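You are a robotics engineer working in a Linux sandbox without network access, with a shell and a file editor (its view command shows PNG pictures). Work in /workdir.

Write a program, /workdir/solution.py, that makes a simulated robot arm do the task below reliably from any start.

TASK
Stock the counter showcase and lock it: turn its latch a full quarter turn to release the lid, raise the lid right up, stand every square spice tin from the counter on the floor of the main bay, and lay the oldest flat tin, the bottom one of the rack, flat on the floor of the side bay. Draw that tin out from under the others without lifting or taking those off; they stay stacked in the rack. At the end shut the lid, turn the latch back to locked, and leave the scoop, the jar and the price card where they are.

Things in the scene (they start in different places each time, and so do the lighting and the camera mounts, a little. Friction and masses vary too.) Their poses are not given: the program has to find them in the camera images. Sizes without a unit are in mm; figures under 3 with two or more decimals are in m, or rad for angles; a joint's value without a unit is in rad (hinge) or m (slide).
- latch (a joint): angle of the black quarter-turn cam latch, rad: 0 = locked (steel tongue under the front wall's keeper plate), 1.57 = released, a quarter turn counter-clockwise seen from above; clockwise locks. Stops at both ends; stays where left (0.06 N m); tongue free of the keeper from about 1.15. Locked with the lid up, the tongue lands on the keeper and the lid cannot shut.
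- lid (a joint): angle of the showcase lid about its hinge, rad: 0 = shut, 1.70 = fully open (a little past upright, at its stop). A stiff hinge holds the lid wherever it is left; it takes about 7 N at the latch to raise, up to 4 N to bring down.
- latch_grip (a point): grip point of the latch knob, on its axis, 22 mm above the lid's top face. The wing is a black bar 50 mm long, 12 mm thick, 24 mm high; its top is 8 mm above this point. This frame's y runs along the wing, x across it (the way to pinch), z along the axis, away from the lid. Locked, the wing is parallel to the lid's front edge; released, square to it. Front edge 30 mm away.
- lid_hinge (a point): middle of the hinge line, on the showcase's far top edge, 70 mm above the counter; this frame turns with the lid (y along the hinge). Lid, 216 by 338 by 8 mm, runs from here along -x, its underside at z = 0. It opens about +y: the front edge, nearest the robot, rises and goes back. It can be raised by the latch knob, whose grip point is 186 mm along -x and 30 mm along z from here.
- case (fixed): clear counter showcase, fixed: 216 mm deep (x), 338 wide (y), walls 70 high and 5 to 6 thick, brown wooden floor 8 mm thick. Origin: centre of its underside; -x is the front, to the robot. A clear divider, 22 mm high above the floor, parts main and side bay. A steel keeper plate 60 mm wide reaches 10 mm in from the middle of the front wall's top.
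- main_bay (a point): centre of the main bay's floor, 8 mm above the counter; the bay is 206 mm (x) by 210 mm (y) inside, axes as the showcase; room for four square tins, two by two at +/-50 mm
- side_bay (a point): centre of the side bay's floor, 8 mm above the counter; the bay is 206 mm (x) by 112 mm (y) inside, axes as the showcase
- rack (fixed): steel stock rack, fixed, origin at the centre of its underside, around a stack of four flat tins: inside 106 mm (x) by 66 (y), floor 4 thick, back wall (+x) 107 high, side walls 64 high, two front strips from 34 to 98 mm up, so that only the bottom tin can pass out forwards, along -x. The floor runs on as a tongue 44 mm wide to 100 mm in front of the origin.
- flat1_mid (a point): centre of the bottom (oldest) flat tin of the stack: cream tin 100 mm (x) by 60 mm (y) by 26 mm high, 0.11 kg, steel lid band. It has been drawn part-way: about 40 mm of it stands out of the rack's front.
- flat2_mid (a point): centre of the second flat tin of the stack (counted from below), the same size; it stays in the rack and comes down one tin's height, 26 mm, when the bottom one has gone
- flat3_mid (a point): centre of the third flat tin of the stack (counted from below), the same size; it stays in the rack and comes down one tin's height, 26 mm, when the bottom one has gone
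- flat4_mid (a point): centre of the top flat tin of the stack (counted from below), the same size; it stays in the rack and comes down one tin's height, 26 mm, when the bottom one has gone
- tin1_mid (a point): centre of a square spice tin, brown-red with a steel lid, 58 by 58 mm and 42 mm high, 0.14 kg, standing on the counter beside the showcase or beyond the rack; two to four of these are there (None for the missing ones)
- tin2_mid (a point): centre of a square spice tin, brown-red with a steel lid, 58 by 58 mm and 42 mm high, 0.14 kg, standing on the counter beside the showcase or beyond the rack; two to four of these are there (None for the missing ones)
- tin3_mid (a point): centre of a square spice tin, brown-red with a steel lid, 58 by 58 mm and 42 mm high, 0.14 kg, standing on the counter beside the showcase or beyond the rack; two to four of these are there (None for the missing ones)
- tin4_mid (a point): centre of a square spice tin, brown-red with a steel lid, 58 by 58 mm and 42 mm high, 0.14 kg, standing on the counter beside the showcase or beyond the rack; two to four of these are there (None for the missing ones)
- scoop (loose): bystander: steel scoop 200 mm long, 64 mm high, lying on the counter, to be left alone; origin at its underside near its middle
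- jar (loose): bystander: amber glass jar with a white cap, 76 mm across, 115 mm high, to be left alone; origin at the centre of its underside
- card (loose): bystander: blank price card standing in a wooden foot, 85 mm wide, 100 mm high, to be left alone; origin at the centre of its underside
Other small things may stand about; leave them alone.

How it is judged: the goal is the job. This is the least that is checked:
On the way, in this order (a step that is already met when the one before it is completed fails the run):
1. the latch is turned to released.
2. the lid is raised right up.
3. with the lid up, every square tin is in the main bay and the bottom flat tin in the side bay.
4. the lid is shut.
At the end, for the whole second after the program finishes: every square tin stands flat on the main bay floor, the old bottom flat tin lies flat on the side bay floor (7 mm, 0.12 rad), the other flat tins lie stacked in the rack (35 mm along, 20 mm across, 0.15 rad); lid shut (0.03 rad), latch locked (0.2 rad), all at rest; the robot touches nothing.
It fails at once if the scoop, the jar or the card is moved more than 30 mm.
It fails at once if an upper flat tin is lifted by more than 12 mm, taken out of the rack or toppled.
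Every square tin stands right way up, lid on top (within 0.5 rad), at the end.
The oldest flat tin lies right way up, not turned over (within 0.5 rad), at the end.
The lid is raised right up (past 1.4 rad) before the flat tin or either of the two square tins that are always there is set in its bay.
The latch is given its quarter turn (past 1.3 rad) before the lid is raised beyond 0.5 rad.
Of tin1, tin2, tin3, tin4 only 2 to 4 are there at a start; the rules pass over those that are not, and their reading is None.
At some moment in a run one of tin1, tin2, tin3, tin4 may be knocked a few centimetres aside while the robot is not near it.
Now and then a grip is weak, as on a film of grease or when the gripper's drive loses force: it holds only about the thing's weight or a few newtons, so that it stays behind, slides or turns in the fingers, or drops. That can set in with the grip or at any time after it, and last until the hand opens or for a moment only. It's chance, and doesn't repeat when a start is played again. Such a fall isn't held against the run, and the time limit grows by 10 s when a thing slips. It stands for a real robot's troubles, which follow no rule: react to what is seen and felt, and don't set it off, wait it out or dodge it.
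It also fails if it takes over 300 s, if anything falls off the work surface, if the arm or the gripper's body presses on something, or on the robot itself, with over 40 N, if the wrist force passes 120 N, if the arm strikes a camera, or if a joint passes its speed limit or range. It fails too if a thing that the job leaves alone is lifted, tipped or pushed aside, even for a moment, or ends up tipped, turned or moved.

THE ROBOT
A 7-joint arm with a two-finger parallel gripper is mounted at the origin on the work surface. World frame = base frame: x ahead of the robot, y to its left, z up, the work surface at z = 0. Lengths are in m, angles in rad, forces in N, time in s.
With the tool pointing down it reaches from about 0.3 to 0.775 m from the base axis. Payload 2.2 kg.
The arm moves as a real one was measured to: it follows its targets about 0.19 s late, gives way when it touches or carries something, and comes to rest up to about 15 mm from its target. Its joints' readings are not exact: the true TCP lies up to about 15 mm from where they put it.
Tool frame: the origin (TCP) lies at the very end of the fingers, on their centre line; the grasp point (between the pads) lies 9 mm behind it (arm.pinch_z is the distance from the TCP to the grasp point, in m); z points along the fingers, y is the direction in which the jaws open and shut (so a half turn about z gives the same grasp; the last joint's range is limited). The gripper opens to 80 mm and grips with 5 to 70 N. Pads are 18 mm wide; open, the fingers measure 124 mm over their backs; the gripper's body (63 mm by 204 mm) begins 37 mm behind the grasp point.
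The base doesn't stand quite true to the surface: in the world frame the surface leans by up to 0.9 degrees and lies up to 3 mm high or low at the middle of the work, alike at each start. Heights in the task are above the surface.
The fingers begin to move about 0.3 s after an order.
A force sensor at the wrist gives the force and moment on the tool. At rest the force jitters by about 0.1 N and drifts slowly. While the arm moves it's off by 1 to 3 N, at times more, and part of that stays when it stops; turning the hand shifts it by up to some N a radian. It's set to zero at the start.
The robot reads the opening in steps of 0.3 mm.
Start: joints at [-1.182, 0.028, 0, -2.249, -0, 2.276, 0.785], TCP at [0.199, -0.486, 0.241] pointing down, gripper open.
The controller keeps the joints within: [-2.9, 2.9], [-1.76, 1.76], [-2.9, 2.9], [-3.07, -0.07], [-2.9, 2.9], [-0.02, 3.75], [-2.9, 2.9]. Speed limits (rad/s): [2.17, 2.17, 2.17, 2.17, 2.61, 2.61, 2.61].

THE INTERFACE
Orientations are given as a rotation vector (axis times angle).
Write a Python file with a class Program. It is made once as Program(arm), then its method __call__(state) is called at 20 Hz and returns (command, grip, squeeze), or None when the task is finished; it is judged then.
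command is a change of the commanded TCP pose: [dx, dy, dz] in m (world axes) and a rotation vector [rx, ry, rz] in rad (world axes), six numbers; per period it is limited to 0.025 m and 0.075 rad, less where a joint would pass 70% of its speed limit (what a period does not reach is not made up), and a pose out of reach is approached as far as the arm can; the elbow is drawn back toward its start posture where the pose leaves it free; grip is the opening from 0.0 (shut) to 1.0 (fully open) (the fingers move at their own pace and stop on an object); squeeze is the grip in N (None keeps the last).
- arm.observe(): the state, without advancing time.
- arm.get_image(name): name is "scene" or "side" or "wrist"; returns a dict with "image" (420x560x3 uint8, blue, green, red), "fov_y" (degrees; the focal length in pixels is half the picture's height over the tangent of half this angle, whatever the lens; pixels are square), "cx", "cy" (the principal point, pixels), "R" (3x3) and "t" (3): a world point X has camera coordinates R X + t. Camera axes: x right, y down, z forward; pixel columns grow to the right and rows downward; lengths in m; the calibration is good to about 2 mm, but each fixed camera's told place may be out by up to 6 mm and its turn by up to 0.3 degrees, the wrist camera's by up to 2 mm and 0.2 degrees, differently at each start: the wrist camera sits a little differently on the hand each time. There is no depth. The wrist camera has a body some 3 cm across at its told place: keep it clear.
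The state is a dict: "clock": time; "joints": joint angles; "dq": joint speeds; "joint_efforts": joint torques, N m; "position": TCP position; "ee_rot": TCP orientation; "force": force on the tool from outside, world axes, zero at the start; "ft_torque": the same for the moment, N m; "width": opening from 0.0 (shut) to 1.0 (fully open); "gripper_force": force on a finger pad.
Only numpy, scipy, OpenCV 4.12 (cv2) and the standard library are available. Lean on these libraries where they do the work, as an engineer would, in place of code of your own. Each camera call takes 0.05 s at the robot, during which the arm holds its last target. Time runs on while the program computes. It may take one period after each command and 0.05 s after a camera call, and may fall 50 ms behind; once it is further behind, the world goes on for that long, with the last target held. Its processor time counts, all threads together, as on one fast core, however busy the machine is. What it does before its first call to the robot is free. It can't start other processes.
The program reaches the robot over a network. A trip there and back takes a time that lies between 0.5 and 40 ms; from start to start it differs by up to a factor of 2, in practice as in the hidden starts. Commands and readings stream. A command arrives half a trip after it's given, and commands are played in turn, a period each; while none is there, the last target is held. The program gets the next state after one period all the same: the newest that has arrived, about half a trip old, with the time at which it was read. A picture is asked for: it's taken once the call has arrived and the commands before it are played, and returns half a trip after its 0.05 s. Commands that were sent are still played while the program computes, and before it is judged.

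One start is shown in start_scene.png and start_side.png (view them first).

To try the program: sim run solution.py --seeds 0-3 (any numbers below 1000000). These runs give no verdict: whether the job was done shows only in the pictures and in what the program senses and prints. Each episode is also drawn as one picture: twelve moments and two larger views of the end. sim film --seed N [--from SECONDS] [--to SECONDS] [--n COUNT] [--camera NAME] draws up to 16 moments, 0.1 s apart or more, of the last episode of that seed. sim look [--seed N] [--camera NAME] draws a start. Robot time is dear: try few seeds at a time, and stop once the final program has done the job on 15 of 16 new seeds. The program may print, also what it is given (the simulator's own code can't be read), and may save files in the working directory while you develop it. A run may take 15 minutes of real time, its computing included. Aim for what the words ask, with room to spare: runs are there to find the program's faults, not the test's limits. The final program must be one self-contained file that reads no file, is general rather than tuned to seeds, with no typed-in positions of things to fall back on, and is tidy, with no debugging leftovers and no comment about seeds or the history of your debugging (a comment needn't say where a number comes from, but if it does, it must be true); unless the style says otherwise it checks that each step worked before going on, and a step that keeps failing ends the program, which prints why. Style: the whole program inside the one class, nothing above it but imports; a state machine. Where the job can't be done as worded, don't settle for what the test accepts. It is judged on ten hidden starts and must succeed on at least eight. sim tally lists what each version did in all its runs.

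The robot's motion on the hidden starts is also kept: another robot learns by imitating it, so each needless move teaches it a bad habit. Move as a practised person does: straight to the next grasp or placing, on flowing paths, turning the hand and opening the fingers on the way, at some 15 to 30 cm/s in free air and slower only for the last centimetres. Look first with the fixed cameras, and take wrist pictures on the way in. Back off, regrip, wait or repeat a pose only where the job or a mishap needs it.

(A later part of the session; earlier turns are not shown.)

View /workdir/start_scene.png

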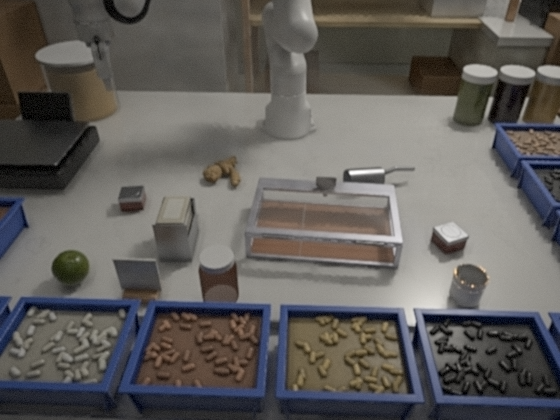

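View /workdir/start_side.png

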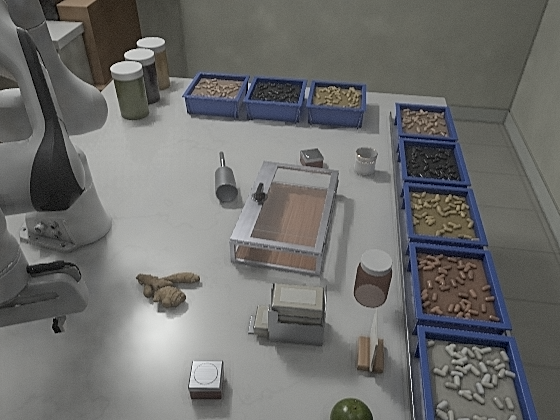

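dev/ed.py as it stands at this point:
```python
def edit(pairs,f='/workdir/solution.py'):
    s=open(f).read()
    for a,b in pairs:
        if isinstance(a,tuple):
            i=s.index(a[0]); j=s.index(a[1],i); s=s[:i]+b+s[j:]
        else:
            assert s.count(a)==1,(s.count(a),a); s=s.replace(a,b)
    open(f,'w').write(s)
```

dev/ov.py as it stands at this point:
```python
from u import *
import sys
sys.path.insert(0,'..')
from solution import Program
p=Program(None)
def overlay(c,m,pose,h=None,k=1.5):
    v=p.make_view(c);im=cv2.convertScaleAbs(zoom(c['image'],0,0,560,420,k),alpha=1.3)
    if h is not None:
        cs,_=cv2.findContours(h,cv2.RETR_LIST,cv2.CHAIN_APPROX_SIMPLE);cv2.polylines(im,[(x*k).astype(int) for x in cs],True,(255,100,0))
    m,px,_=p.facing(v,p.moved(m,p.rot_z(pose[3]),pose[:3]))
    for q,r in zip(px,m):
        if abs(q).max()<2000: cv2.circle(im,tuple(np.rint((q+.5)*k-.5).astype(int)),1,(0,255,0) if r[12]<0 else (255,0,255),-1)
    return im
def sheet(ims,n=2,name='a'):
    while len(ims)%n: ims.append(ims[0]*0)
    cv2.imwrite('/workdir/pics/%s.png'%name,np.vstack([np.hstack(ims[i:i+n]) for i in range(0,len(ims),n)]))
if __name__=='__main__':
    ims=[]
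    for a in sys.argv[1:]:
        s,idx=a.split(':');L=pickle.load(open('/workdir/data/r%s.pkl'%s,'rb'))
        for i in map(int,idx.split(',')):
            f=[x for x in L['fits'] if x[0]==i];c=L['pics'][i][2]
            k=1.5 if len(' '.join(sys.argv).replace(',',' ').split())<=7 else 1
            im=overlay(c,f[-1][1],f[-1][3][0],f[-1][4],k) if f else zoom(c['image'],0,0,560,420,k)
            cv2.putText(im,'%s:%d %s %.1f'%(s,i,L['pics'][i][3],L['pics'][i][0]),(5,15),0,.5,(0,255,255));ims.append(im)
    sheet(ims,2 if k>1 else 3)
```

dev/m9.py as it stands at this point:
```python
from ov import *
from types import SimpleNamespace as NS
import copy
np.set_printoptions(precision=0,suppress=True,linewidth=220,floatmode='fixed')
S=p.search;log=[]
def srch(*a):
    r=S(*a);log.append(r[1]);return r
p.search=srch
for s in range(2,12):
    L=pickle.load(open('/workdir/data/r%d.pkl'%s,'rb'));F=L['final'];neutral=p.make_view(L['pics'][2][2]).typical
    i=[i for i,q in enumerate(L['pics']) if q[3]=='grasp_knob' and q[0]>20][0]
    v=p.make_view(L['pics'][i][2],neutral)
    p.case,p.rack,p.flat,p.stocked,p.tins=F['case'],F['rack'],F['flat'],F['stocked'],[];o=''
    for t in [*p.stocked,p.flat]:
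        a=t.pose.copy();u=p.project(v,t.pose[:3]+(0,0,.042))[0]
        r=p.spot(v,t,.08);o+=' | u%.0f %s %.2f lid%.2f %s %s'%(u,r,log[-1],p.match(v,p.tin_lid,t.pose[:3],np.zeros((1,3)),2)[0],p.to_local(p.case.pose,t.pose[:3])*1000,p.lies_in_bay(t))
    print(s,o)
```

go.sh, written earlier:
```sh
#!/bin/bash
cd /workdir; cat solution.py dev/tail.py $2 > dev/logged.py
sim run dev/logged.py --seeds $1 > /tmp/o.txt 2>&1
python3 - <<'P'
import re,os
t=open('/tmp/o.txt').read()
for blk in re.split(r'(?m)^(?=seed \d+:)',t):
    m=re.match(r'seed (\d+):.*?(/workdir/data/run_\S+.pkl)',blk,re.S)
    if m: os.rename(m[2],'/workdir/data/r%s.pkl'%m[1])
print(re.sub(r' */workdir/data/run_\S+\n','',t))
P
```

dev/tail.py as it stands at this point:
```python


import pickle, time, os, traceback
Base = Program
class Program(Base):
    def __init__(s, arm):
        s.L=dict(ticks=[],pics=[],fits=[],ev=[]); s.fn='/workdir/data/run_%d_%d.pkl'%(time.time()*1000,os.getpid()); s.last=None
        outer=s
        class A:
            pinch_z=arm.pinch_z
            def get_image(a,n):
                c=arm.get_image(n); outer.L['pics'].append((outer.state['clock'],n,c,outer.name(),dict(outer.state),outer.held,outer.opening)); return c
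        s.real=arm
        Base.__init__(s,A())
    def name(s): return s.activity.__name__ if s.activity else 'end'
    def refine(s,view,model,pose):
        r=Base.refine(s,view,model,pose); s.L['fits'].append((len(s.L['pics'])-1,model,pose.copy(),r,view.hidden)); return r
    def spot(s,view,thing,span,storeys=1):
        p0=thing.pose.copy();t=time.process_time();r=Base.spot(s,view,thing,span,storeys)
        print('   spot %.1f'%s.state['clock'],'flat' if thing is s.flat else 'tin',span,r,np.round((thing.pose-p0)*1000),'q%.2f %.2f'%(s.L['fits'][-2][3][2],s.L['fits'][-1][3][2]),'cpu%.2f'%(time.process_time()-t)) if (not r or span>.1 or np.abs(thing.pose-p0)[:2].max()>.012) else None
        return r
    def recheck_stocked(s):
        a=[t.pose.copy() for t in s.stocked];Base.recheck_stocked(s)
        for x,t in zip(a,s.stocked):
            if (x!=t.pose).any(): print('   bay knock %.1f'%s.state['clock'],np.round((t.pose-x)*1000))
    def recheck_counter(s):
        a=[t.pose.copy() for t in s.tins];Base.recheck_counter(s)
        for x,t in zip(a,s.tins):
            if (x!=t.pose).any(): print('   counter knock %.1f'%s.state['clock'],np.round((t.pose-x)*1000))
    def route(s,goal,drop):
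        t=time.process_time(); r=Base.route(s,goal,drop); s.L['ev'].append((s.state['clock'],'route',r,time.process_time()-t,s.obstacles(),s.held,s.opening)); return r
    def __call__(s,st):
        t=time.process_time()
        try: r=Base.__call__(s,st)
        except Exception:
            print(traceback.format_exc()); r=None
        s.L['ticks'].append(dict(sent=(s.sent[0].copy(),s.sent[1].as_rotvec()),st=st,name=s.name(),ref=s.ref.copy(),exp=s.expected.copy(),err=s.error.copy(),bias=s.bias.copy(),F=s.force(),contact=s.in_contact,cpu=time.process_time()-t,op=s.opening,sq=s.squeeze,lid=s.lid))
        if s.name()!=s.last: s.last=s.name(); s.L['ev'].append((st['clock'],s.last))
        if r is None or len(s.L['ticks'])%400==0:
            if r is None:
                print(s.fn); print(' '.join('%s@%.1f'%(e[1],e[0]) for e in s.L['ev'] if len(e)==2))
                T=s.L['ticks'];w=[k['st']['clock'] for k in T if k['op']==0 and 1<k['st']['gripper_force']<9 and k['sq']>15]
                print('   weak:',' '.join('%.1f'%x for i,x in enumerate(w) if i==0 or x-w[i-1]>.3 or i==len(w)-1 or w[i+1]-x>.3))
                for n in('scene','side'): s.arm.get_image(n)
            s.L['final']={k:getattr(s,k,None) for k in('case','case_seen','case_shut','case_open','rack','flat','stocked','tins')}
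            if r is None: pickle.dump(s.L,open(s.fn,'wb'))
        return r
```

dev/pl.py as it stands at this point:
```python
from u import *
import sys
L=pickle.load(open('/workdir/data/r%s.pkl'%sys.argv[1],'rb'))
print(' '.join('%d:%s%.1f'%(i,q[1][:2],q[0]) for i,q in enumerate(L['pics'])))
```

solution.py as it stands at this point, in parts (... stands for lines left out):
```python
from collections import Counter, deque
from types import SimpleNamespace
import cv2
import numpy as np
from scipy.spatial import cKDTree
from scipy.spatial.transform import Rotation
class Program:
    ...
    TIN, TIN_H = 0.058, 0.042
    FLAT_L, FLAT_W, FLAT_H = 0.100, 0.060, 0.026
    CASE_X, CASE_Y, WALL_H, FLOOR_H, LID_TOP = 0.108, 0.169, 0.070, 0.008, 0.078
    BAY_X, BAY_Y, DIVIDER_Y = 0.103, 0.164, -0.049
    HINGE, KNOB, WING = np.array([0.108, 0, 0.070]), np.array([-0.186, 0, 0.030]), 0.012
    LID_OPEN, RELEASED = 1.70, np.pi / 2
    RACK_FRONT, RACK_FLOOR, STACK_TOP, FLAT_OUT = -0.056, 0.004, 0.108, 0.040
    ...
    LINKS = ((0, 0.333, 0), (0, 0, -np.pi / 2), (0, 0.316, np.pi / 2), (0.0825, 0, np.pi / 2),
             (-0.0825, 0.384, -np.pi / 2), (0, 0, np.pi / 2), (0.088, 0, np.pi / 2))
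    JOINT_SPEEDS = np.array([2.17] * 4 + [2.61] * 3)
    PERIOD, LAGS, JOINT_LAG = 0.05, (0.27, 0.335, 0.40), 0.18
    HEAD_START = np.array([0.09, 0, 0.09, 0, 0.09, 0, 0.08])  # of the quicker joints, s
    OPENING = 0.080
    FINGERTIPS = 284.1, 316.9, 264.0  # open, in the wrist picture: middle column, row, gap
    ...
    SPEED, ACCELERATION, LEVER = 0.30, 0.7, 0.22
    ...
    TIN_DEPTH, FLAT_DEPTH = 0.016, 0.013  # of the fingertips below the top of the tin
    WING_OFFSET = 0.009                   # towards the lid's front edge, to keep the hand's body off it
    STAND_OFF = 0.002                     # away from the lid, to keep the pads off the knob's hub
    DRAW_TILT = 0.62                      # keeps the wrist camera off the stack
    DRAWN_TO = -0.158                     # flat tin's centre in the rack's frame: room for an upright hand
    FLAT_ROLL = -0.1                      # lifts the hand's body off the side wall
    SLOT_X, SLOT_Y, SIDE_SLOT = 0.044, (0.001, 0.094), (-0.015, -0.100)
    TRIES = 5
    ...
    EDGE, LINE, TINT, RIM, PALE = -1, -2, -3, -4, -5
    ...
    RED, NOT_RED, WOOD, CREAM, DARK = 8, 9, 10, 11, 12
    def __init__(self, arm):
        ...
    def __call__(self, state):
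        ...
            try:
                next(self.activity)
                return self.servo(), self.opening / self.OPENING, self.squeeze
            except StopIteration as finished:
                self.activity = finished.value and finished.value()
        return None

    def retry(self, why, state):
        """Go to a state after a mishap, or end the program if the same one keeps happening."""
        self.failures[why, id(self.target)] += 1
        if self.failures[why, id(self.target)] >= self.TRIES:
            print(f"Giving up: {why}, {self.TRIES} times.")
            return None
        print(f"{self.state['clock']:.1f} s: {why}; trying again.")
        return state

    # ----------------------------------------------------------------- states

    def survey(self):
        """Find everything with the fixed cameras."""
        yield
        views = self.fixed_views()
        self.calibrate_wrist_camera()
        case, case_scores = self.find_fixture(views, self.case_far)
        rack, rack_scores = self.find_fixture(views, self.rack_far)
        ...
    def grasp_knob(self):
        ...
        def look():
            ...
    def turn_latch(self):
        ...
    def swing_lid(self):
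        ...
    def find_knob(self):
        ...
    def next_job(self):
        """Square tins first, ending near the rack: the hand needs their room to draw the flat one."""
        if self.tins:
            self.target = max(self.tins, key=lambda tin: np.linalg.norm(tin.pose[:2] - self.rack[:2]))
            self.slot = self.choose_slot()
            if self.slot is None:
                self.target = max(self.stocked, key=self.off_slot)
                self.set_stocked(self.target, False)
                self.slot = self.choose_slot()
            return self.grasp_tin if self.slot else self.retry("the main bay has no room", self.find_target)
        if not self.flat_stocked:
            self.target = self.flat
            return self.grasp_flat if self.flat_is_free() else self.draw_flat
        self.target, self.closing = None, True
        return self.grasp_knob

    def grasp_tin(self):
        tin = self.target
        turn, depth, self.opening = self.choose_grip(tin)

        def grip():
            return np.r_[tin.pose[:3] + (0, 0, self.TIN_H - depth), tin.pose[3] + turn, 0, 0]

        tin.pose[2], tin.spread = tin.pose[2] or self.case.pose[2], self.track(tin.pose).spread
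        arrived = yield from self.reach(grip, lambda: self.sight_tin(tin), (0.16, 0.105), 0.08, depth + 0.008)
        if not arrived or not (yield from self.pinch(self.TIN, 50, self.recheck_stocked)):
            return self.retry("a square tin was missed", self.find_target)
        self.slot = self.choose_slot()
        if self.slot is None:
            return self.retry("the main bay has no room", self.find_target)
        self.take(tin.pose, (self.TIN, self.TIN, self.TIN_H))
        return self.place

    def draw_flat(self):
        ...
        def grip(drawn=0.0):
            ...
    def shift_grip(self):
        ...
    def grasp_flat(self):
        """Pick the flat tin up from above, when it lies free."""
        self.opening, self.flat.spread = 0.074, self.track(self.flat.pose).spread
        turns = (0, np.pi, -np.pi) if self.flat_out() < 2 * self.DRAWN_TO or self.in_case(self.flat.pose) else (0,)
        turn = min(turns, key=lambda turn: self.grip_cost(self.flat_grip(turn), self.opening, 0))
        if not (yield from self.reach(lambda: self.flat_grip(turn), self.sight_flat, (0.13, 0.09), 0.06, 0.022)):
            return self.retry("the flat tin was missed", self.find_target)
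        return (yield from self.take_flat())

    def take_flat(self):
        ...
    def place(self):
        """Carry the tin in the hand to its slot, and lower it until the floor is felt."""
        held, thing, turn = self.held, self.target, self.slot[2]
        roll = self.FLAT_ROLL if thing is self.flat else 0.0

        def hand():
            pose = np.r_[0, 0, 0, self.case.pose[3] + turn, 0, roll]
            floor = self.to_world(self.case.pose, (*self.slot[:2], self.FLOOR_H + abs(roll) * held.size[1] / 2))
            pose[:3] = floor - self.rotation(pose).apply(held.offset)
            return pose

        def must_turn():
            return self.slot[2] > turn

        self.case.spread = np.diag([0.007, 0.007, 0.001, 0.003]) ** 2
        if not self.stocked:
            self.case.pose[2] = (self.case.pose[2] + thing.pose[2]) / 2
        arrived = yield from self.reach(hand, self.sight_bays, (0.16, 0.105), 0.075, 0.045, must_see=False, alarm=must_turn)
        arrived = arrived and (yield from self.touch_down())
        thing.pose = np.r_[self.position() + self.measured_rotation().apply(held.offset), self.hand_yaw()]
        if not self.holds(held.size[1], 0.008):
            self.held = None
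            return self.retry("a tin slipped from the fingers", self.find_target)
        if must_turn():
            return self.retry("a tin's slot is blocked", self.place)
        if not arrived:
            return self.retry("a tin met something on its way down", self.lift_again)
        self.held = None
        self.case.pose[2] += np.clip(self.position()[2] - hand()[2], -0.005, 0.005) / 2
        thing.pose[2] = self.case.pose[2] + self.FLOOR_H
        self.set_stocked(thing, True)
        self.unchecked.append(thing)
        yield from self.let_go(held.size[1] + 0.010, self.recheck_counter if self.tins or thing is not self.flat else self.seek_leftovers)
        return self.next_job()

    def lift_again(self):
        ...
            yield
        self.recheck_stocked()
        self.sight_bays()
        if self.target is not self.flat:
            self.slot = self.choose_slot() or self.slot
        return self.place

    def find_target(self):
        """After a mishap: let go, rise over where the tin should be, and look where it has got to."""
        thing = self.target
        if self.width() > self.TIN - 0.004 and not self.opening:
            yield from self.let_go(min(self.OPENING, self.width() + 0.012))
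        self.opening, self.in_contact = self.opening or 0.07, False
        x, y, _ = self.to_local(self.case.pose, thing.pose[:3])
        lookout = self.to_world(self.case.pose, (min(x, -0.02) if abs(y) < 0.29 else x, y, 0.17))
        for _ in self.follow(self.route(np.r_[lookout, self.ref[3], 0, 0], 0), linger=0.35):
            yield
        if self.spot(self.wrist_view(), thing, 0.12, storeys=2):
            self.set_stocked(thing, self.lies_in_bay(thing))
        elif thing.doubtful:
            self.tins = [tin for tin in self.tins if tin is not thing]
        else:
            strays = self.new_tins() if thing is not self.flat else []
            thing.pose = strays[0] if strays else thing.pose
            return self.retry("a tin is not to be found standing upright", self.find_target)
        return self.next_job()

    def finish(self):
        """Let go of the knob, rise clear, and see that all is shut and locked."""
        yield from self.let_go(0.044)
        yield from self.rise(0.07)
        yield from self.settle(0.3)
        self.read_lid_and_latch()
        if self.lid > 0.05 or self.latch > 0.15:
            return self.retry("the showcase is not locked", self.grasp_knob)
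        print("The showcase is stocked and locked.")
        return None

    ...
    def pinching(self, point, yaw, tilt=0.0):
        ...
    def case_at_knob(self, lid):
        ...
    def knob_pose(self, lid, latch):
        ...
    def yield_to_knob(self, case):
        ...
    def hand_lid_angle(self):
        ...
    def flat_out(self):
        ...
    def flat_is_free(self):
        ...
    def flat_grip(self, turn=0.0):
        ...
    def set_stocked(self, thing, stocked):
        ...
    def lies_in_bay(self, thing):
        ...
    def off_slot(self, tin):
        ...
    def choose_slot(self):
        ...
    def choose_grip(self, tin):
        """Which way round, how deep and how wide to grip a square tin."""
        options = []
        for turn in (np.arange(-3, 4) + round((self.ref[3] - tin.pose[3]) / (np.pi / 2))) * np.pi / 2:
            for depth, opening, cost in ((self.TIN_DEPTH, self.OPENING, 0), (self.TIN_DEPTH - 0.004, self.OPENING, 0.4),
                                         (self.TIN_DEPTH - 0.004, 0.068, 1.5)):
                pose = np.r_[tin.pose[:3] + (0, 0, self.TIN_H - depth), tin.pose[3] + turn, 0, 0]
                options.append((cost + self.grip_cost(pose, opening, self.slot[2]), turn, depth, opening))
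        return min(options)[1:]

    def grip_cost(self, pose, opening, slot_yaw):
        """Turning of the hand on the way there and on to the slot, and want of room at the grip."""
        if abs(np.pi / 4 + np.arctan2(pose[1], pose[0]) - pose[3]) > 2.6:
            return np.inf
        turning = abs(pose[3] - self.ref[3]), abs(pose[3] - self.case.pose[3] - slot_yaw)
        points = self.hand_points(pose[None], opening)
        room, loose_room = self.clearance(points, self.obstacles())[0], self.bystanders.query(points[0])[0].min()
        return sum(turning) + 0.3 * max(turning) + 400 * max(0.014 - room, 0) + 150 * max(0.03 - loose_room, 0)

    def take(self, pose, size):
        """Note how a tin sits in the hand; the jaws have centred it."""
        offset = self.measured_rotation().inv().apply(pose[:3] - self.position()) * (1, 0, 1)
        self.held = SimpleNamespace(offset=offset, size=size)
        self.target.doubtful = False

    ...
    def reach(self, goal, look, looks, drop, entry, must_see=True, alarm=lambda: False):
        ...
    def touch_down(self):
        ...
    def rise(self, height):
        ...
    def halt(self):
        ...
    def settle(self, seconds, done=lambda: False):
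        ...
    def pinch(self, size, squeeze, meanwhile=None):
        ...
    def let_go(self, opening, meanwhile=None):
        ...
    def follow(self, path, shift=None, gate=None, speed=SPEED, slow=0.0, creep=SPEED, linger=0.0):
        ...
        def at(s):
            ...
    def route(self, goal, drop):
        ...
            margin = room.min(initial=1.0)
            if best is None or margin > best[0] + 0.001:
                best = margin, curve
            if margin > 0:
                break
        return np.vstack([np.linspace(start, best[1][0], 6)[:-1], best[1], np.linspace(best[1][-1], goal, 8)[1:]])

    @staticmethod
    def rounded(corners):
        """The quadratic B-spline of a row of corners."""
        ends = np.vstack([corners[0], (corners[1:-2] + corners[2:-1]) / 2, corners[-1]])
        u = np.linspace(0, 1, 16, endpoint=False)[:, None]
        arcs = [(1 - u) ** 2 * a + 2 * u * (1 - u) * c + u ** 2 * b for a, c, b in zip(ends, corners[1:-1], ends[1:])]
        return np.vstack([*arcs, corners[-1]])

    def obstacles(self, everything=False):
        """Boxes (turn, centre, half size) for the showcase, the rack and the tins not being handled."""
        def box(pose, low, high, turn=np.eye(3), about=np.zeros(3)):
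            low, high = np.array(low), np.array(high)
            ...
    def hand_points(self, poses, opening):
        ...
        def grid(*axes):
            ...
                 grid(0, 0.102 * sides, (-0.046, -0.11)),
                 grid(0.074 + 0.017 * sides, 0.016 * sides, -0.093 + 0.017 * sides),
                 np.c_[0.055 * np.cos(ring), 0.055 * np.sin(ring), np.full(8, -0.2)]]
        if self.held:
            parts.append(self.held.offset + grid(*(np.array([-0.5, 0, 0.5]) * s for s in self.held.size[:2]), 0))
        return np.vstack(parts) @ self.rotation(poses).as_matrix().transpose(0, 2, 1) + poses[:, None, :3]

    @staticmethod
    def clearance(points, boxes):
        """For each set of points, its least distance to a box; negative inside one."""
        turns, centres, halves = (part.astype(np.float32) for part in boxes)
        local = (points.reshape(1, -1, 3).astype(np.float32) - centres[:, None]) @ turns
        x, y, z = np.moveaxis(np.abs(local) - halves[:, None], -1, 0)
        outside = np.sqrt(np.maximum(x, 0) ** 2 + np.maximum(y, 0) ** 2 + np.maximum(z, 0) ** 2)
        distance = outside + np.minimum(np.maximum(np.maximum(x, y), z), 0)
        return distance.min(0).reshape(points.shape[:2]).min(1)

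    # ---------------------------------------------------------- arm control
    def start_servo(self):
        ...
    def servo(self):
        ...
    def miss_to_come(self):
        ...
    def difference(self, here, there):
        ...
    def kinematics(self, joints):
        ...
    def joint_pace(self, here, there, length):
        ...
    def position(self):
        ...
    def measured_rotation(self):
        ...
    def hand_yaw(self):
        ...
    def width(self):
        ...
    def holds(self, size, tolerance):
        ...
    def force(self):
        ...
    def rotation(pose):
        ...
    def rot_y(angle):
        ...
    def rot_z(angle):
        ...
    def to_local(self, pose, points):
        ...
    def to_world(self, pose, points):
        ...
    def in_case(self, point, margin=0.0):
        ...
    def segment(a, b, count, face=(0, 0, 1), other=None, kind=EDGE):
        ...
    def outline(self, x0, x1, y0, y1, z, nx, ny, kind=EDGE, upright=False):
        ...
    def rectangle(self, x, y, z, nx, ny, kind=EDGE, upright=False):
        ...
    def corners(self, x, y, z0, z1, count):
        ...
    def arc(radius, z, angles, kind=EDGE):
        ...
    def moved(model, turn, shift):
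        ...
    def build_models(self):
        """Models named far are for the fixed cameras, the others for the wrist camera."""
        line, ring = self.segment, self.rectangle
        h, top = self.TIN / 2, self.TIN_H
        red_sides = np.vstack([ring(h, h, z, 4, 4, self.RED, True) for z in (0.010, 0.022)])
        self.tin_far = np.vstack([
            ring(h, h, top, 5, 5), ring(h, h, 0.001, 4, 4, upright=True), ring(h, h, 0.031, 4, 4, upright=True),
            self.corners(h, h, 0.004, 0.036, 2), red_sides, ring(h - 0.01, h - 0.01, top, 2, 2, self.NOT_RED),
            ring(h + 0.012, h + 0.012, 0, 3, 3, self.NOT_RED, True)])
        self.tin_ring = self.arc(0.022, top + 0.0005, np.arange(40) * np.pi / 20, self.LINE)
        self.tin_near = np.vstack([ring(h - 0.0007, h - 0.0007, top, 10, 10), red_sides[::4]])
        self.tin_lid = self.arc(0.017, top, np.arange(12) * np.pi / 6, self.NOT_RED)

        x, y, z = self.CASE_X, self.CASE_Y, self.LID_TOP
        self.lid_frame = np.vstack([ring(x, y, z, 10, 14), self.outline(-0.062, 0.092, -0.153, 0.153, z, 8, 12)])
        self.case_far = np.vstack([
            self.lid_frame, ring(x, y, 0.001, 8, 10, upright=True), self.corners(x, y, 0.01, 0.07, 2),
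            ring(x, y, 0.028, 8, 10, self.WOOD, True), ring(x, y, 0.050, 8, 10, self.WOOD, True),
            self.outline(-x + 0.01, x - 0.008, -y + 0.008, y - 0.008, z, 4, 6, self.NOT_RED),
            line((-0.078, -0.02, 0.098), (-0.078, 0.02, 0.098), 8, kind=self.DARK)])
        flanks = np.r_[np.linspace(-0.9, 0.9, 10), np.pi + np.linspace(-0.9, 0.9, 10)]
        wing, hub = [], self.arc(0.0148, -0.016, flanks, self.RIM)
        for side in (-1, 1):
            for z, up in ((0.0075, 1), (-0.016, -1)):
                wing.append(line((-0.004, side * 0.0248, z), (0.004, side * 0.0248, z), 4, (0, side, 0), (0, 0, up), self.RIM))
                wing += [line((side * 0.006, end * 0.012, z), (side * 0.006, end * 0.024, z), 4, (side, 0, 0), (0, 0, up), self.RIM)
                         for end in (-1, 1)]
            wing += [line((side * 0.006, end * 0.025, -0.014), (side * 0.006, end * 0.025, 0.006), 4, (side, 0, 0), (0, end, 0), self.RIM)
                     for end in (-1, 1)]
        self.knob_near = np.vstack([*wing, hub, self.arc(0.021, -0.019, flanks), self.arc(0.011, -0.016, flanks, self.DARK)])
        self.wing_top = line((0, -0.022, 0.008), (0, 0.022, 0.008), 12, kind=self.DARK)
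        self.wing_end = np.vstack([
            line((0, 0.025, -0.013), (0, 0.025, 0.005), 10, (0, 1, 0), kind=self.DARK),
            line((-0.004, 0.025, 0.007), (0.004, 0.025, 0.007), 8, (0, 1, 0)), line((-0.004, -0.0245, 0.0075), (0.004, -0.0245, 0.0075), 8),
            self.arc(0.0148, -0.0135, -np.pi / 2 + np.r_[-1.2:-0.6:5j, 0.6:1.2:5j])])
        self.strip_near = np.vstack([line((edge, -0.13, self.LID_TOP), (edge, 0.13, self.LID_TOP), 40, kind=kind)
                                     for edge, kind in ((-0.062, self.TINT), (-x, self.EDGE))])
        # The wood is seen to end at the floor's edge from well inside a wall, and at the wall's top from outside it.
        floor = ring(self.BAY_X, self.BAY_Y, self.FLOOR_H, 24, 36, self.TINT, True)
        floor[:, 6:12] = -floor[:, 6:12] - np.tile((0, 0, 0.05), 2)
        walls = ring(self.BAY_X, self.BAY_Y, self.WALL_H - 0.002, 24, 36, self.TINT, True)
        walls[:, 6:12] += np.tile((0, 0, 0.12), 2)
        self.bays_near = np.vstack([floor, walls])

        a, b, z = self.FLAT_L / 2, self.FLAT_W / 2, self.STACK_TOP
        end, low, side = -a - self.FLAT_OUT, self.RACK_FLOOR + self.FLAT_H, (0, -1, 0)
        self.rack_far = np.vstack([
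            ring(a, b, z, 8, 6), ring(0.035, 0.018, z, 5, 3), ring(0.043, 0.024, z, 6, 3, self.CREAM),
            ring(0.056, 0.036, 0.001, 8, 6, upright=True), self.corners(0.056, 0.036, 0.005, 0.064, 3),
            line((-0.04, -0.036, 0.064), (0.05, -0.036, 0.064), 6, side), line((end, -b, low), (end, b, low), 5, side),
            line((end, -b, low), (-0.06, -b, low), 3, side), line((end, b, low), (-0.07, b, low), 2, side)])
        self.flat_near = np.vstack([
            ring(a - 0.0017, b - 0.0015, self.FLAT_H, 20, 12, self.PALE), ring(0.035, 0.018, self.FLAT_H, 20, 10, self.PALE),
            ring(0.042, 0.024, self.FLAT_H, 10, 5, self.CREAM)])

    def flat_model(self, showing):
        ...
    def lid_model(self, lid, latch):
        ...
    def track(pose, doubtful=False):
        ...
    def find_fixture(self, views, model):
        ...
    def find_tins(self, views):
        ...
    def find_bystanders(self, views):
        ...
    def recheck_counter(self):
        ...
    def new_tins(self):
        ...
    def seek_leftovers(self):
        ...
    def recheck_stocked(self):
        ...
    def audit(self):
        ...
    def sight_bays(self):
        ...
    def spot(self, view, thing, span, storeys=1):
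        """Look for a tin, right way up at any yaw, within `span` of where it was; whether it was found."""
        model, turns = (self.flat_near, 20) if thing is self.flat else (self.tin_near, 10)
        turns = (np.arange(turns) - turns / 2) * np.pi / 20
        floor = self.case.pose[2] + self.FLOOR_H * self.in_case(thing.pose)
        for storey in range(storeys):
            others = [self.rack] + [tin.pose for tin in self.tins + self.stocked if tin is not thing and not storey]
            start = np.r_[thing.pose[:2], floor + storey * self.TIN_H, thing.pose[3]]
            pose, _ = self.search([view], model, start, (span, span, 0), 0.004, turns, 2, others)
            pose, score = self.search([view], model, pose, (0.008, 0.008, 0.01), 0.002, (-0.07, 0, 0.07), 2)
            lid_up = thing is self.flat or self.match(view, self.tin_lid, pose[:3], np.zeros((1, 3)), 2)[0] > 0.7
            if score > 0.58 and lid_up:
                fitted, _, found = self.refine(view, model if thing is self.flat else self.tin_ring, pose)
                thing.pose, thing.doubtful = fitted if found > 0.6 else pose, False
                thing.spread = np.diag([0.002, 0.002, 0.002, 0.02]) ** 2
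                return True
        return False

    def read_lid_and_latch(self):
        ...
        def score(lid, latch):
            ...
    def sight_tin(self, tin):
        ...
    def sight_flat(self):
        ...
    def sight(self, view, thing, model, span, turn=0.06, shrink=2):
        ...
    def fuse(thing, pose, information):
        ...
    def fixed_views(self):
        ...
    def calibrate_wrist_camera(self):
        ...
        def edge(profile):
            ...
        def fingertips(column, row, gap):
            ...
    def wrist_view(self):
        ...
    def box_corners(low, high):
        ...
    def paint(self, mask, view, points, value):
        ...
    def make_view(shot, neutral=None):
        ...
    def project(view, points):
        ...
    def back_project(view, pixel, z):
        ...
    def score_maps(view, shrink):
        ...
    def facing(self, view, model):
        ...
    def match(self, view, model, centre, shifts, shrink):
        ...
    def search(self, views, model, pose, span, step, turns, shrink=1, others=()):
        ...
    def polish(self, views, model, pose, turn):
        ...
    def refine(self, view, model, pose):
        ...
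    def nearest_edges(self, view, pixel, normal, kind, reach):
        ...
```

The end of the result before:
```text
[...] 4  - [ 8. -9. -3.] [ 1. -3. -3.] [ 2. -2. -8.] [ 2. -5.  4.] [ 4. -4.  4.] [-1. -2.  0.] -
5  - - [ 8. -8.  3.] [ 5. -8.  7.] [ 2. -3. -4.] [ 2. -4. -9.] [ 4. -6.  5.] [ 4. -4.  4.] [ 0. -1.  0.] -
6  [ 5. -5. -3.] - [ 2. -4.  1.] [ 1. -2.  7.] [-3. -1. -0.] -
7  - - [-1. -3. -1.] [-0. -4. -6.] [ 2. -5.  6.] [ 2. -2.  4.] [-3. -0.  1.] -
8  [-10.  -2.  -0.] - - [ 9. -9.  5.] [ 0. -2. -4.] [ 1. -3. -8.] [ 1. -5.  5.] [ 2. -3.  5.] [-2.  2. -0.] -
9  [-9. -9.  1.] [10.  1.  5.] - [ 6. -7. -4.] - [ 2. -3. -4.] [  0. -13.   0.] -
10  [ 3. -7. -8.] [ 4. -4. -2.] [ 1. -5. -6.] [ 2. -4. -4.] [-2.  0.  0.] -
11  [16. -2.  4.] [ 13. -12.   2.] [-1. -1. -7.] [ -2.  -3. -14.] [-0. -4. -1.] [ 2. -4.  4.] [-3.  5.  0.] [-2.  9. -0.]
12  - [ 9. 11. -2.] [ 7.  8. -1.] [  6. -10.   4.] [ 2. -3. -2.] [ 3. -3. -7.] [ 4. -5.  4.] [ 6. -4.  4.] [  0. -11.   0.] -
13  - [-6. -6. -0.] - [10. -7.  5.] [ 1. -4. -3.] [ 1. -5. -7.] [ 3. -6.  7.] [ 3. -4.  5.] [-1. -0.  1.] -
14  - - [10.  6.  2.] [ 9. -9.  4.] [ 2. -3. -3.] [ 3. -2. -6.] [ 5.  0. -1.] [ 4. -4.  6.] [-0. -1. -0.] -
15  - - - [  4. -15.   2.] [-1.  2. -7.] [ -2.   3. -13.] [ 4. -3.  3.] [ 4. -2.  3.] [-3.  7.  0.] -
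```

```bash
cd /workdir/dev; cat > e9.py <<'E'
from ed import edit
edit([
(("        # The wood is seen to end","        a, b, z = self.FLAT_L / 2"),"""        # The floor's edges face inwards: from above a wall they are hidden by its top.
        self.bays_near = ring(self.BAY_X, self.BAY_Y, self.FLOOR_H, 24, 36, self.TINT, True)
        self.bays_near[:, 6:12] = -self.bays_near[:, 6:12] - np.tile((0, 0, 0.07), 2)

"""),
("(0.16, 0.105), 0.075","(0.16, 0.1), 0.075"),
])
E
python3 e9.py; python3 - <<'E'
s=open('/workdir/dev/tail.py').read()
s=s.replace("if (not r or span>.1","if ((not r and span>.075) or span>.1")
open('/workdir/dev/tail.py','w').write(s)
E
./go.sh 15-18 dev/drop.py | grep -v drawn
```

```text
seed 15: stopped at 25.74 s: the arm or the gripper's body pressed on something with over 40 N (gripper body/arm wrist3 on lid_c0) (25.74 s, 0.18 s of it while the program computed)
  peaks (forces smoothed over 0.04 s; joint_speed as a share of its limit): {'wrist_N': 49.72, 'joint_speed': 0.58}
  printed:
       DROP 14.8 [-53. 190. 128.]
       DROP 14.8 [-48. 184. 129.]
    15.6 s: a tin slipped from the fingers; trying again.
       spot 17.2 tin 0.12 True [ 128.  -32. -111.  558.] q0.00 0.31 cpu0.03
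       DROP 21.2 [ 43. 106. 136.]
    22.1 s: a tin slipped from the fingers; trying again.
       spot 23.7 tin 0.12 True [ 28.   8. -46.  70.] q0.00 0.57 cpu0.02
seed 16: ran (22.31 s, 0.28 s of it while the program computed)
  peaks (forces smoothed over 0.04 s; joint_speed as a share of its limit): {'wrist_N': 19.23, 'joint_speed': 0.52}
  printed:
       DROP 15.5 [ -64. -202.  133.]
    16.3 s: a tin slipped from the fingers; trying again.
       spot 17.9 tin 0.12 False [0. 0. 0. 0.] q0.84 0.95 cpu0.05
    17.9 s: a tin is not to be found standing upright; trying again.
       spot 18.6 tin 0.12 False [0. 0. 0. 0.] q0.84 0.95 cpu0.05
    18.6 s: a tin is not to be found standing upright; trying again.
       spot 19.2 tin 0.12 False [0. 0. 0. 0.] q0.84 0.95 cpu0.07
    19.2 s: a tin is not to be found standing upright; trying again.
       spot 19.9 tin 0.12 False [0. 0. 0. 0.] q0.84 0.95 cpu0.07
    19.9 s: a tin is not to be found standing upright; trying again.
       spot 20.5 tin 0.12 False [0. 0. 0. 0.] q0.84 0.95 cpu0.06
    Giving up: a tin is not to be found standing upright, 5 times.
    survey@0.0 grasp_knob@0.0 turn_latch@4.8 swing_lid@6.7 grasp_tin@9.7 place@14.1 find_target@16.3 end@20.5
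       weak: 4.8
seed 17: ran (53.33 s, 0.22 s of it while the program computed)
  peaks (forces smoothed over 0.04 s; joint_speed as a share of its limit): {'wrist_N': 18.57, 'joint_speed': 0.57}
  printed:
       DROP 13.8 [ 22. 292.  90.]
    14.7 s: a tin slipped from the fingers; trying again.
       spot 16.3 tin 0.12 True [  61.  104.  -99. -401.] q0.00 0.85 cpu0.04
       DROP 29.6 [-41.   1. 128.]
    30.4 s: a tin slipped from the fingers; trying again.
       spot 32.1 tin 0.12 True [ 30.  -2. -51.   0.] q0.74 0.84 cpu0.04
       DROP 40.5 [ -45. -165.  133.]
    41.4 s: a tin slipped from the fingers; trying again.
       spot 43.0 flat 0.12 True [  6.  12. -74.   0.] q0.00 0.29 cpu0.24
    The showcase is stocked and locked.
    survey@0.0 grasp_knob@0.0 turn_latch@4.8 swing_lid@6.6 grasp_tin@9.5 place@13.5 find_target@14.7 grasp_tin@16.3 place@19.0 grasp_tin@22.8 place@27.1 find_target@30.4 draw_flat@32.1 shift_grip@38.1 place@39.3 find_target@41.4 grasp_knob@43.0 swing_lid@46.2 turn_latch@48.5 finish@50.3 end@51.7
       weak: 4.8 39.2
seed 18: ran (23.06 s, 0.6 s of it while the program computed)
  peaks (forces smoothed over 0.04 s; joint_speed as a share of its limit): {'wrist_N': 17.97, 'joint_speed': 0.57}
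  printed:
       DROP 14.8 [-17. 185. 125.]
    15.6 s: a tin slipped from the fingers; trying again.
       spot 17.2 tin 0.12 False [0. 0. 0. 0.] q0.62 0.70 cpu0.07
    17.2 s: a tin is not to be found standing upright; trying again.
       spot 18.9 tin 0.12 False [0. 0. 0. 0.] q0.62 0.70 cpu0.05
    18.9 s: a tin is not to be found standing upright; trying again.
       spot 19.6 tin 0.12 False [0. 0. 0. 0.] q0.62 0.70 cpu0.06
    19.6 s: a tin is not to be found standing upright; trying again.
       spot 20.4 tin 0.12 False [0. 0. 0. 0.] q0.62 0.70 cpu0.03
    20.4 s: a tin is not to be found standing upright; trying again.
       spot 21.2 tin 0.12 False [0. 0. 0. 0.] q0.62 0.70 cpu0.06
    Giving up: a tin is not to be found standing upright, 5 times.
    survey@0.0 grasp_knob@0.0 turn_latch@5.0 swing_lid@6.8 grasp_tin@9.7 place@13.7 find_target@15.6 end@21.2
       weak: 5.0
4 run
```

```bash
cd /workdir/dev; cat > endv.py <<'E'
from ov import *
ims=[]
for s in sys.argv[1:]:
    L=pickle.load(open('/workdir/data/r%s.pkl'%s,'rb'));P=L['pics']
    w=[q for q in P if q[1]=='wrist' and q[3]=='find_target']
    for q in (w[-1:] or [P[-3]])+P[-2:]:
        im=cv2.convertScaleAbs(q[2]['image'],alpha=1.2);cv2.putText(im,'%s %s %.1f'%(s,q[3],q[0]),(5,15),0,.5,(0,255,255));ims.append(im)
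sheet(ims,3)
E
python3 endv.py 16 17 18; cd ..; sim film --seed 15 --from 21.5 --to 25.7 --n 8 --camera side
```

View /workdir/pics/a.png

```text
picture: /workdir/pics/part_0_15.png
```

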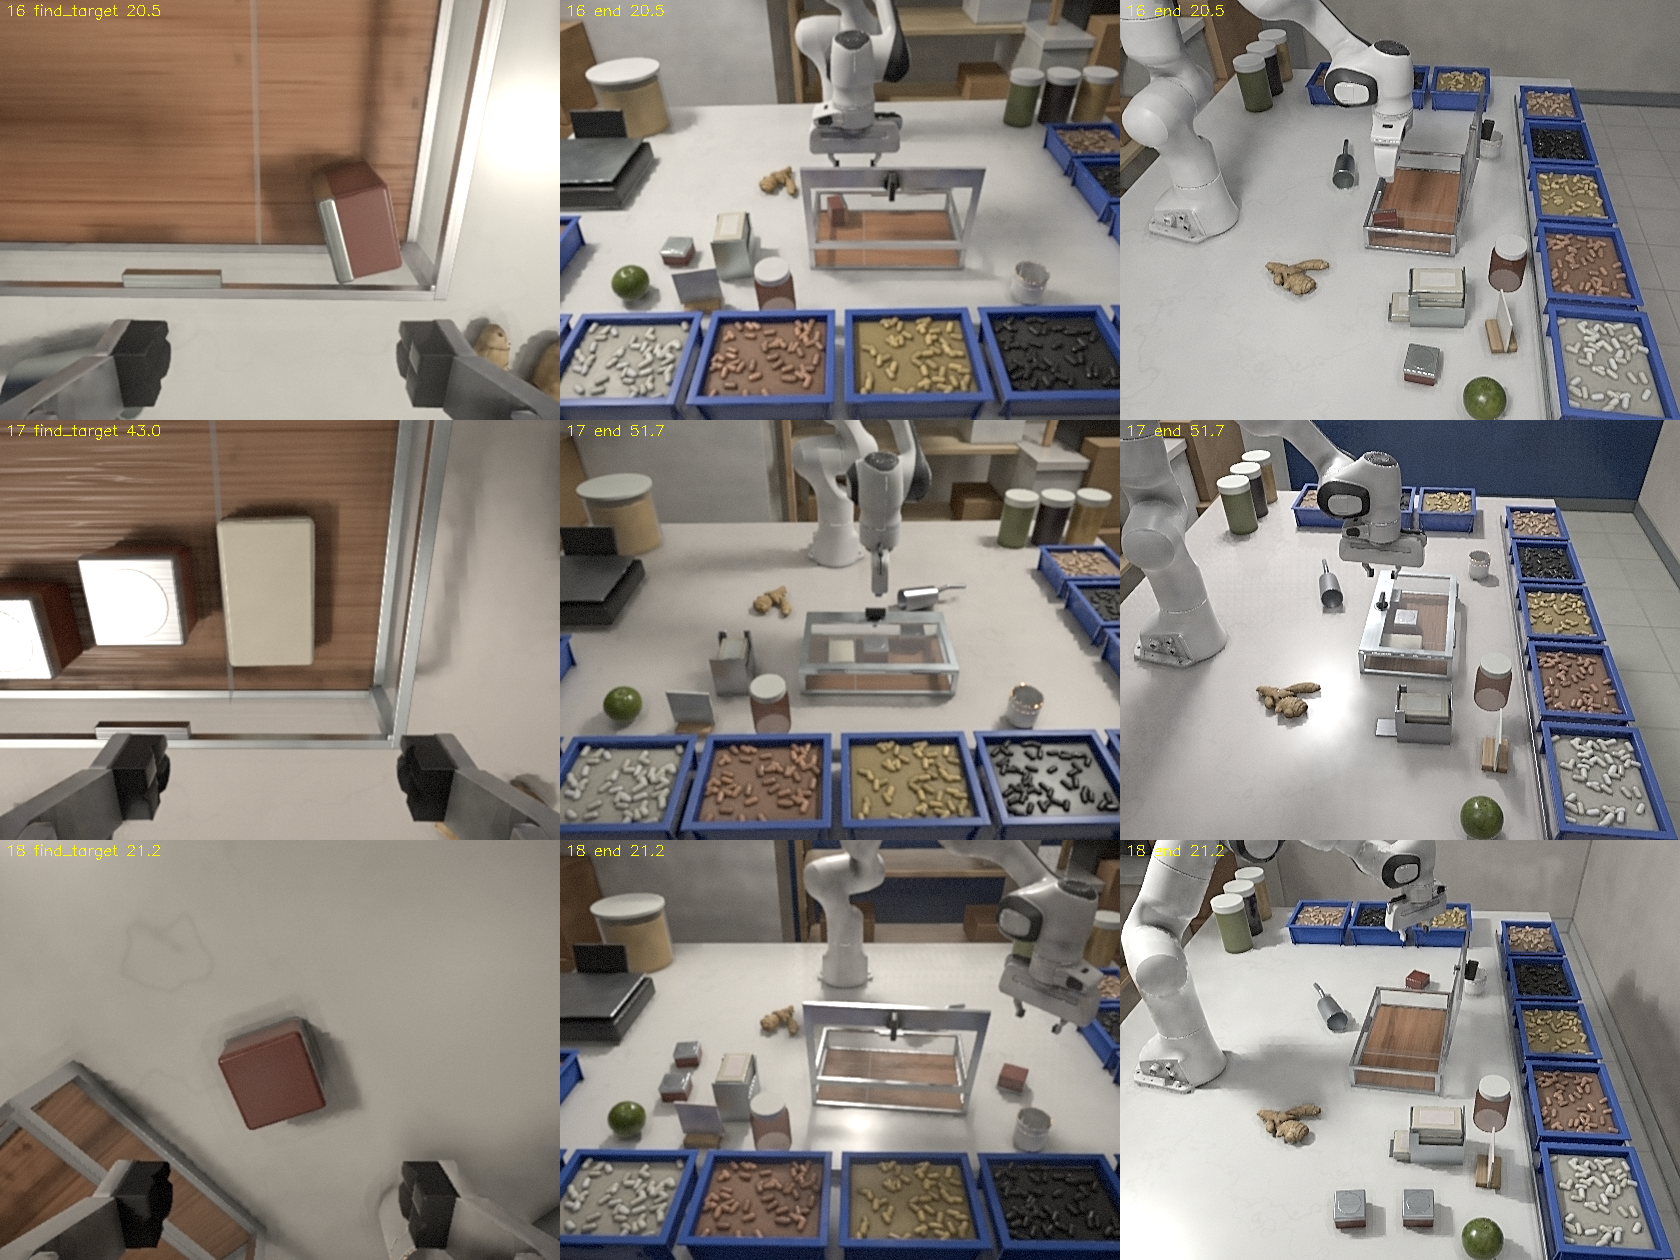

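View /workdir/pics/part_0_15.png

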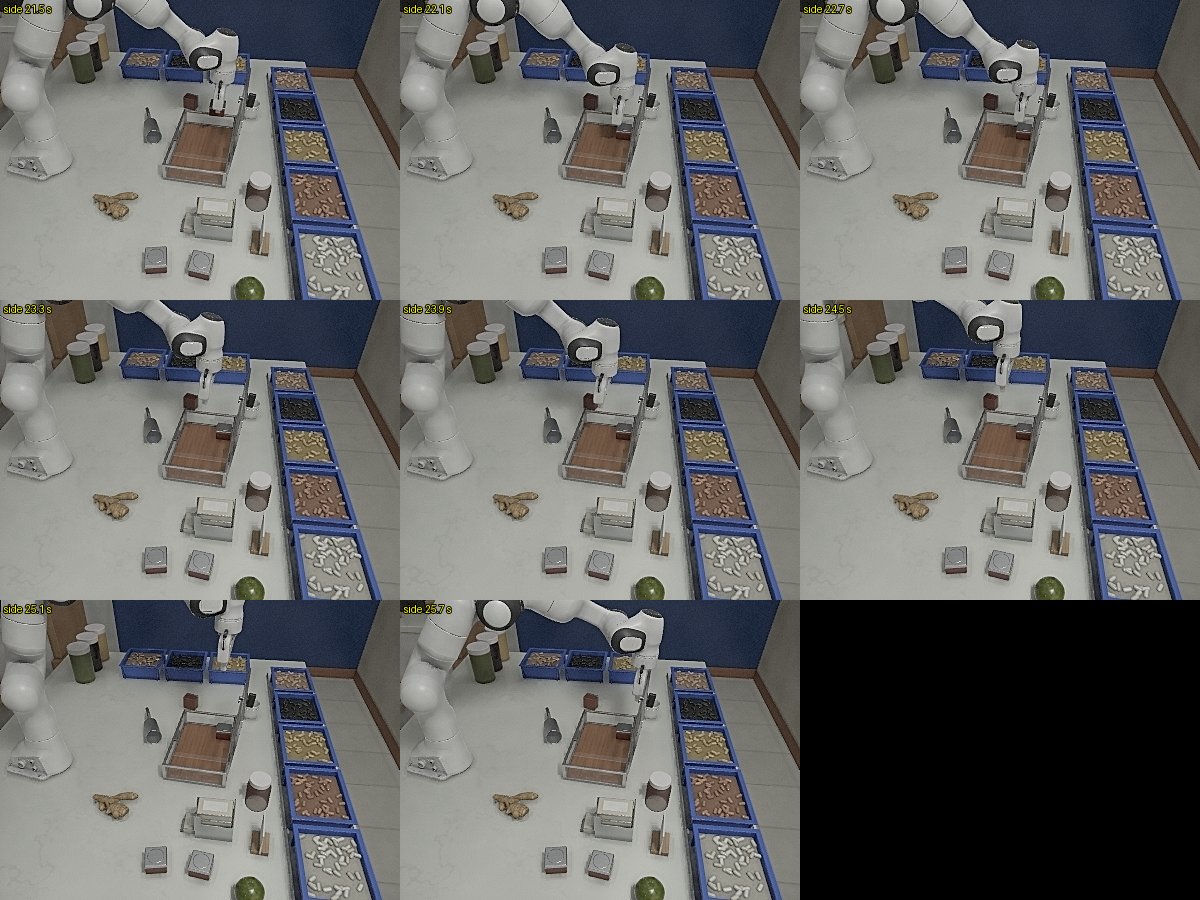

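```bash
cd /workdir/dev; cat > e10.py <<'E'
from ed import edit
edit([
(("    def retry(self, why, state):","    # ----------------------------------------------------------------- states"),'''    def retry(self, why, state):
        """Go to a state after a mishap, or end the program if the same one keeps happening."""
        self.failures[why, id(self.target)] += 1
        if self.failures[why, id(self.target)] >= self.TRIES:
            return self.give_up(f"{why}, {self.TRIES} times")
        print(f"{self.state['clock']:.1f} s: {why}; trying again.")
        return state

    @staticmethod
    def give_up(why):
        print(f"Giving up: {why}.")

'''),
(("    def find_target(self):","    def finish(self):"),'''    def find_target(self):
        """After a mishap: let go, rise over where the tin should be, and look where it has got to."""
        thing = self.target
        if self.width() > self.TIN - 0.004 and not self.opening:
            yield from self.let_go(min(self.OPENING, self.width() + 0.012))
        self.opening, self.in_contact = self.opening or 0.07, False
        for height, span in ((0.17, 0.1), (0.22, 0.15)):
            x, y, _ = self.to_local(self.case.pose, thing.pose[:3])
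            lookout = self.to_world(self.case.pose, (min(x, -0.02) if abs(y) < 0.29 else x, y, height))
            yaw = np.clip(self.ref[3], *self.yaw_range(lookout))
            for _ in self.follow(self.route(np.r_[lookout, yaw, 0, 0], 0), linger=0.35):
                yield
            if self.spot(self.wrist_view(), thing, span, storeys=2):
                self.set_stocked(thing, self.lies_in_bay(thing))
                return self.next_job()
            if thing.doubtful:
                self.tins = [tin for tin in self.tins if tin is not thing]
                return self.next_job()
            if thing is not self.flat:
                thing.pose = next(iter(self.new_tins()), thing.pose)
        return self.give_up("a tin is lost or has tumbled; it is not to be seen right way up")

'''),
("""            if score > 0.58 and lid_up:
                fitted, _, found = self.refine(view, model if thing is self.flat else self.tin_ring, pose)
                thing.pose""","""            fitted, _, found = self.refine(view, model if thing is self.flat else self.tin_ring, pose)
            if lid_up and (score > 0.58 and found > 0.42 or score > 0.82 and thing is not self.flat):
                thing.pose"""),
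("""        turn, depth, self.opening = self.choose_grip(tin)
""","""        cost, turn, depth, self.opening = self.choose_grip(tin)
        if cost == np.inf:
            return self.give_up("there is no room for the hand to grip a square tin")
"""),
("""        return min(options)[1:]
""","""        return min(options)
"""),
("Which way round, how deep and how wide to grip a square tin.","The cheapest grip of a square tin: its cost, which way round, how deep and how wide."),
("""        if abs(np.pi / 4 + np.arctan2(pose[1], pose[0]) - pose[3]) > 2.6:
            return np.inf
        turning""","""        low, high = self.yaw_range(pose)
        turning"""),
("""        return sum(turning) + 0.3 * max(turning)""","""        if room < -0.003 or not low < pose[3] < high:
            return np.inf
        return sum(turning) + 0.3 * max(turning)"""),
("""    def take(self, pose, size):""",'''    @staticmethod
    def yaw_range(place):
        """The yaws that the last joint gives the hand at a place."""
        return np.pi / 4 + np.arctan2(place[1], place[0]) + np.array([-2.6, 2.6])

    def take(self, pose, size):'''),
("""        turn = min(turns, key=lambda turn: self.grip_cost(self.flat_grip(turn), self.opening, 0))
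""","""        cost, turn = min((self.grip_cost(self.flat_grip(turn), self.opening, 0), turn) for turn in turns)
        if cost == np.inf:
            return self.give_up("there is no room for the hand to grip the flat tin")
"""),
("""            return self.grasp_tin if self.slot else self.retry("the main bay has no room", self.find_target)
""","""            return self.grasp_tin if self.slot else self.give_up("the main bay has no room")
"""),
])
E
python3 e10.py; python3 m9.py | grep -o "u[-0-9]* False [0-9.]* lid[0-9.]*"; sed -n 185,300p ../solution.py
```

```text
u-16 False 0.70 lid0.47
u2 False 0.79 lid0.60
        miss = (self.position() - self.knob_pose(goal, self.RELEASED)[:3]).clip((-0.003, -0.02, -0.008), (0.003, 0.02, 0.008))
        self.case_open.pose = self.case_open.pose + np.r_[miss, 0]
        yield from self.let_go(0.044)
        return self.next_job()

    def find_knob(self):
        """After a mishap: let go, rise, and look how lid and latch stand."""
        yield from self.let_go(0.044)
        yield from self.rise(0.07)
        yield from self.settle(0.4)
        self.read_lid_and_latch()
        return self.grasp_knob

    def next_job(self):
        """Square tins first, ending near the rack: the hand needs their room to draw the flat one."""
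        if self.tins:
            self.target = max(self.tins, key=lambda tin: np.linalg.norm(tin.pose[:2] - self.rack[:2]))
            self.slot = self.choose_slot()
            if self.slot is None:
                self.target = max(self.stocked, key=self.off_slot)
                self.set_stocked(self.target, False)
                self.slot = self.choose_slot()
            return self.grasp_tin if self.slot else self.give_up("the main bay has no room")
        if not self.flat_stocked:
            self.target = self.flat
            return self.grasp_flat if self.flat_is_free() else self.draw_flat
        self.target, self.closing = None, True
        return self.grasp_knob

    def grasp_tin(self):
        tin = self.target
        cost, turn, depth, self.opening = self.choose_grip(tin)
        if cost == np.inf:
            return self.give_up("there is no room for the hand to grip a square tin")

        def grip():
            return np.r_[tin.pose[:3] + (0, 0, self.TIN_H - depth), tin.pose[3] + turn, 0, 0]

        tin.pose[2], tin.spread = tin.pose[2] or self.case.pose[2], self.track(tin.pose).spread
        arrived = yield from self.reach(grip, lambda: self.sight_tin(tin), (0.16, 0.105), 0.08, depth + 0.008)
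        if not arrived or not (yield from self.pinch(self.TIN, 50, self.recheck_stocked)):
            return self.retry("a square tin was missed", self.find_target)
        self.slot = self.choose_slot()
        if self.slot is None:
            return self.retry("the main bay has no room", self.find_target)
        self.take(tin.pose, (self.TIN, self.TIN, self.TIN_H))
        return self.place

    def draw_flat(self):
        """Pinch the bottom tin's free end and slide it out, righting the hand as the rack falls behind."""
        def grip(drawn=0.0):
            tilt = np.interp(self.flat_out() - drawn, (self.DRAWN_TO, -0.055), (0, self.DRAW_TILT))
            point = self.to_world(self.flat.pose, (0.012 - self.FLAT_L / 2, 0, 0.018))
            return self.pinching(point - drawn * self.rot_z(self.rack[3])[:, 0], self.flat.pose[3], tilt)

        self.opening = self.OPENING
        self.flat.pose[2] = self.case.pose[2] + self.RACK_FLOOR
        self.flat.spread = np.diag([0.012, 0.012, 0.003, 0.02]) ** 2
        arrived = yield from self.reach(grip, self.sight_flat, (0.13, 0.09), 0.06, 0.03)
        if not arrived or not (yield from self.pinch(self.FLAT_W, 20)):
            return self.retry("the flat tin's end was missed", self.find_target)
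        self.in_contact = False
        start, distance = self.flat_out(), self.flat_out() - self.DRAWN_TO
        path = np.array([grip(drawn) for drawn in np.linspace(0, distance + 0.004, 30)])
        sink = np.interp(np.linspace(start, self.DRAWN_TO, 30), (-0.15, -0.11), (self.RACK_FLOOR, 0))
        path[:, 2] -= sink - sink[0]
        for _ in self.follow(path, speed=0.14, linger=0.15):
            yield
            if np.linalg.norm(self.force()) > 25:
                self.halt()
                return self.retry("the flat tin stuck", self.find_target)
            if not self.holds(self.FLAT_W, 0.006):
                return self.retry("the flat tin stayed behind", self.find_target)
        self.flat.pose = self.flat.pose - np.r_[self.rot_z(self.rack[3])[:2, 0] * distance, sink[-1] - sink[0], 0]
        self.flat.spread += np.diag([0.01, 0.005, 0.005, 0.05]) ** 2
        yield from self.let_go(0.076)
        self.sight(self.wrist_view(), self.flat, self.flat_near, (0.021, 0.009, 0.009), shrink=4)
        if not self.flat_is_free():
            return self.retry("the flat tin stayed behind", self.find_target)
        return self.shift_grip

    def shift_grip(self):
        """Slide the open fingers to the flat tin's middle, where it will hang level."""
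        for _ in self.follow([self.ref, self.flat_grip()], speed=0.12):
            yield
        return (yield from self.take_flat())

    def grasp_flat(self):
        """Pick the flat tin up from above, when it lies free."""
        self.opening, self.flat.spread = 0.074, self.track(self.flat.pose).spread
        turns = (0, np.pi, -np.pi) if self.flat_out() < 2 * self.DRAWN_TO or self.in_case(self.flat.pose) else (0,)
        cost, turn = min((self.grip_cost(self.flat_grip(turn), self.opening, 0), turn) for turn in turns)
        if cost == np.inf:
            return self.give_up("there is no room for the hand to grip the flat tin")
        if not (yield from self.reach(lambda: self.flat_grip(turn), self.sight_flat, (0.13, 0.09), 0.06, 0.022)):
            return self.retry("the flat tin was missed", self.find_target)
        return (yield from self.take_flat())

    def take_flat(self):
        if not (yield from self.pinch(self.FLAT_W, 50)):
            return self.retry("the flat tin was missed", self.find_target)
        self.take(self.flat.pose, (self.FLAT_L, self.FLAT_W, self.FLAT_H))
        self.slot = (*self.SIDE_SLOT, 0.0)
        return self.place

    def place(self):
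        """Carry the tin in the hand to its slot, and lower it until the floor is felt."""
        held, thing, turn = self.held, self.target, self.slot[2]
        roll = self.FLAT_ROLL if thing is self.flat else 0.0

        def hand():
            pose = np.r_[0, 0, 0, self.case.pose[3] + turn, 0, roll]
            floor = self.to_world(self.case.pose, (*self.slot[:2], self.FLOOR_H + abs(roll) * held.size[1] / 2))
            pose[:3] = floor - self.rotation(pose).apply(held.offset)
            return pose
```

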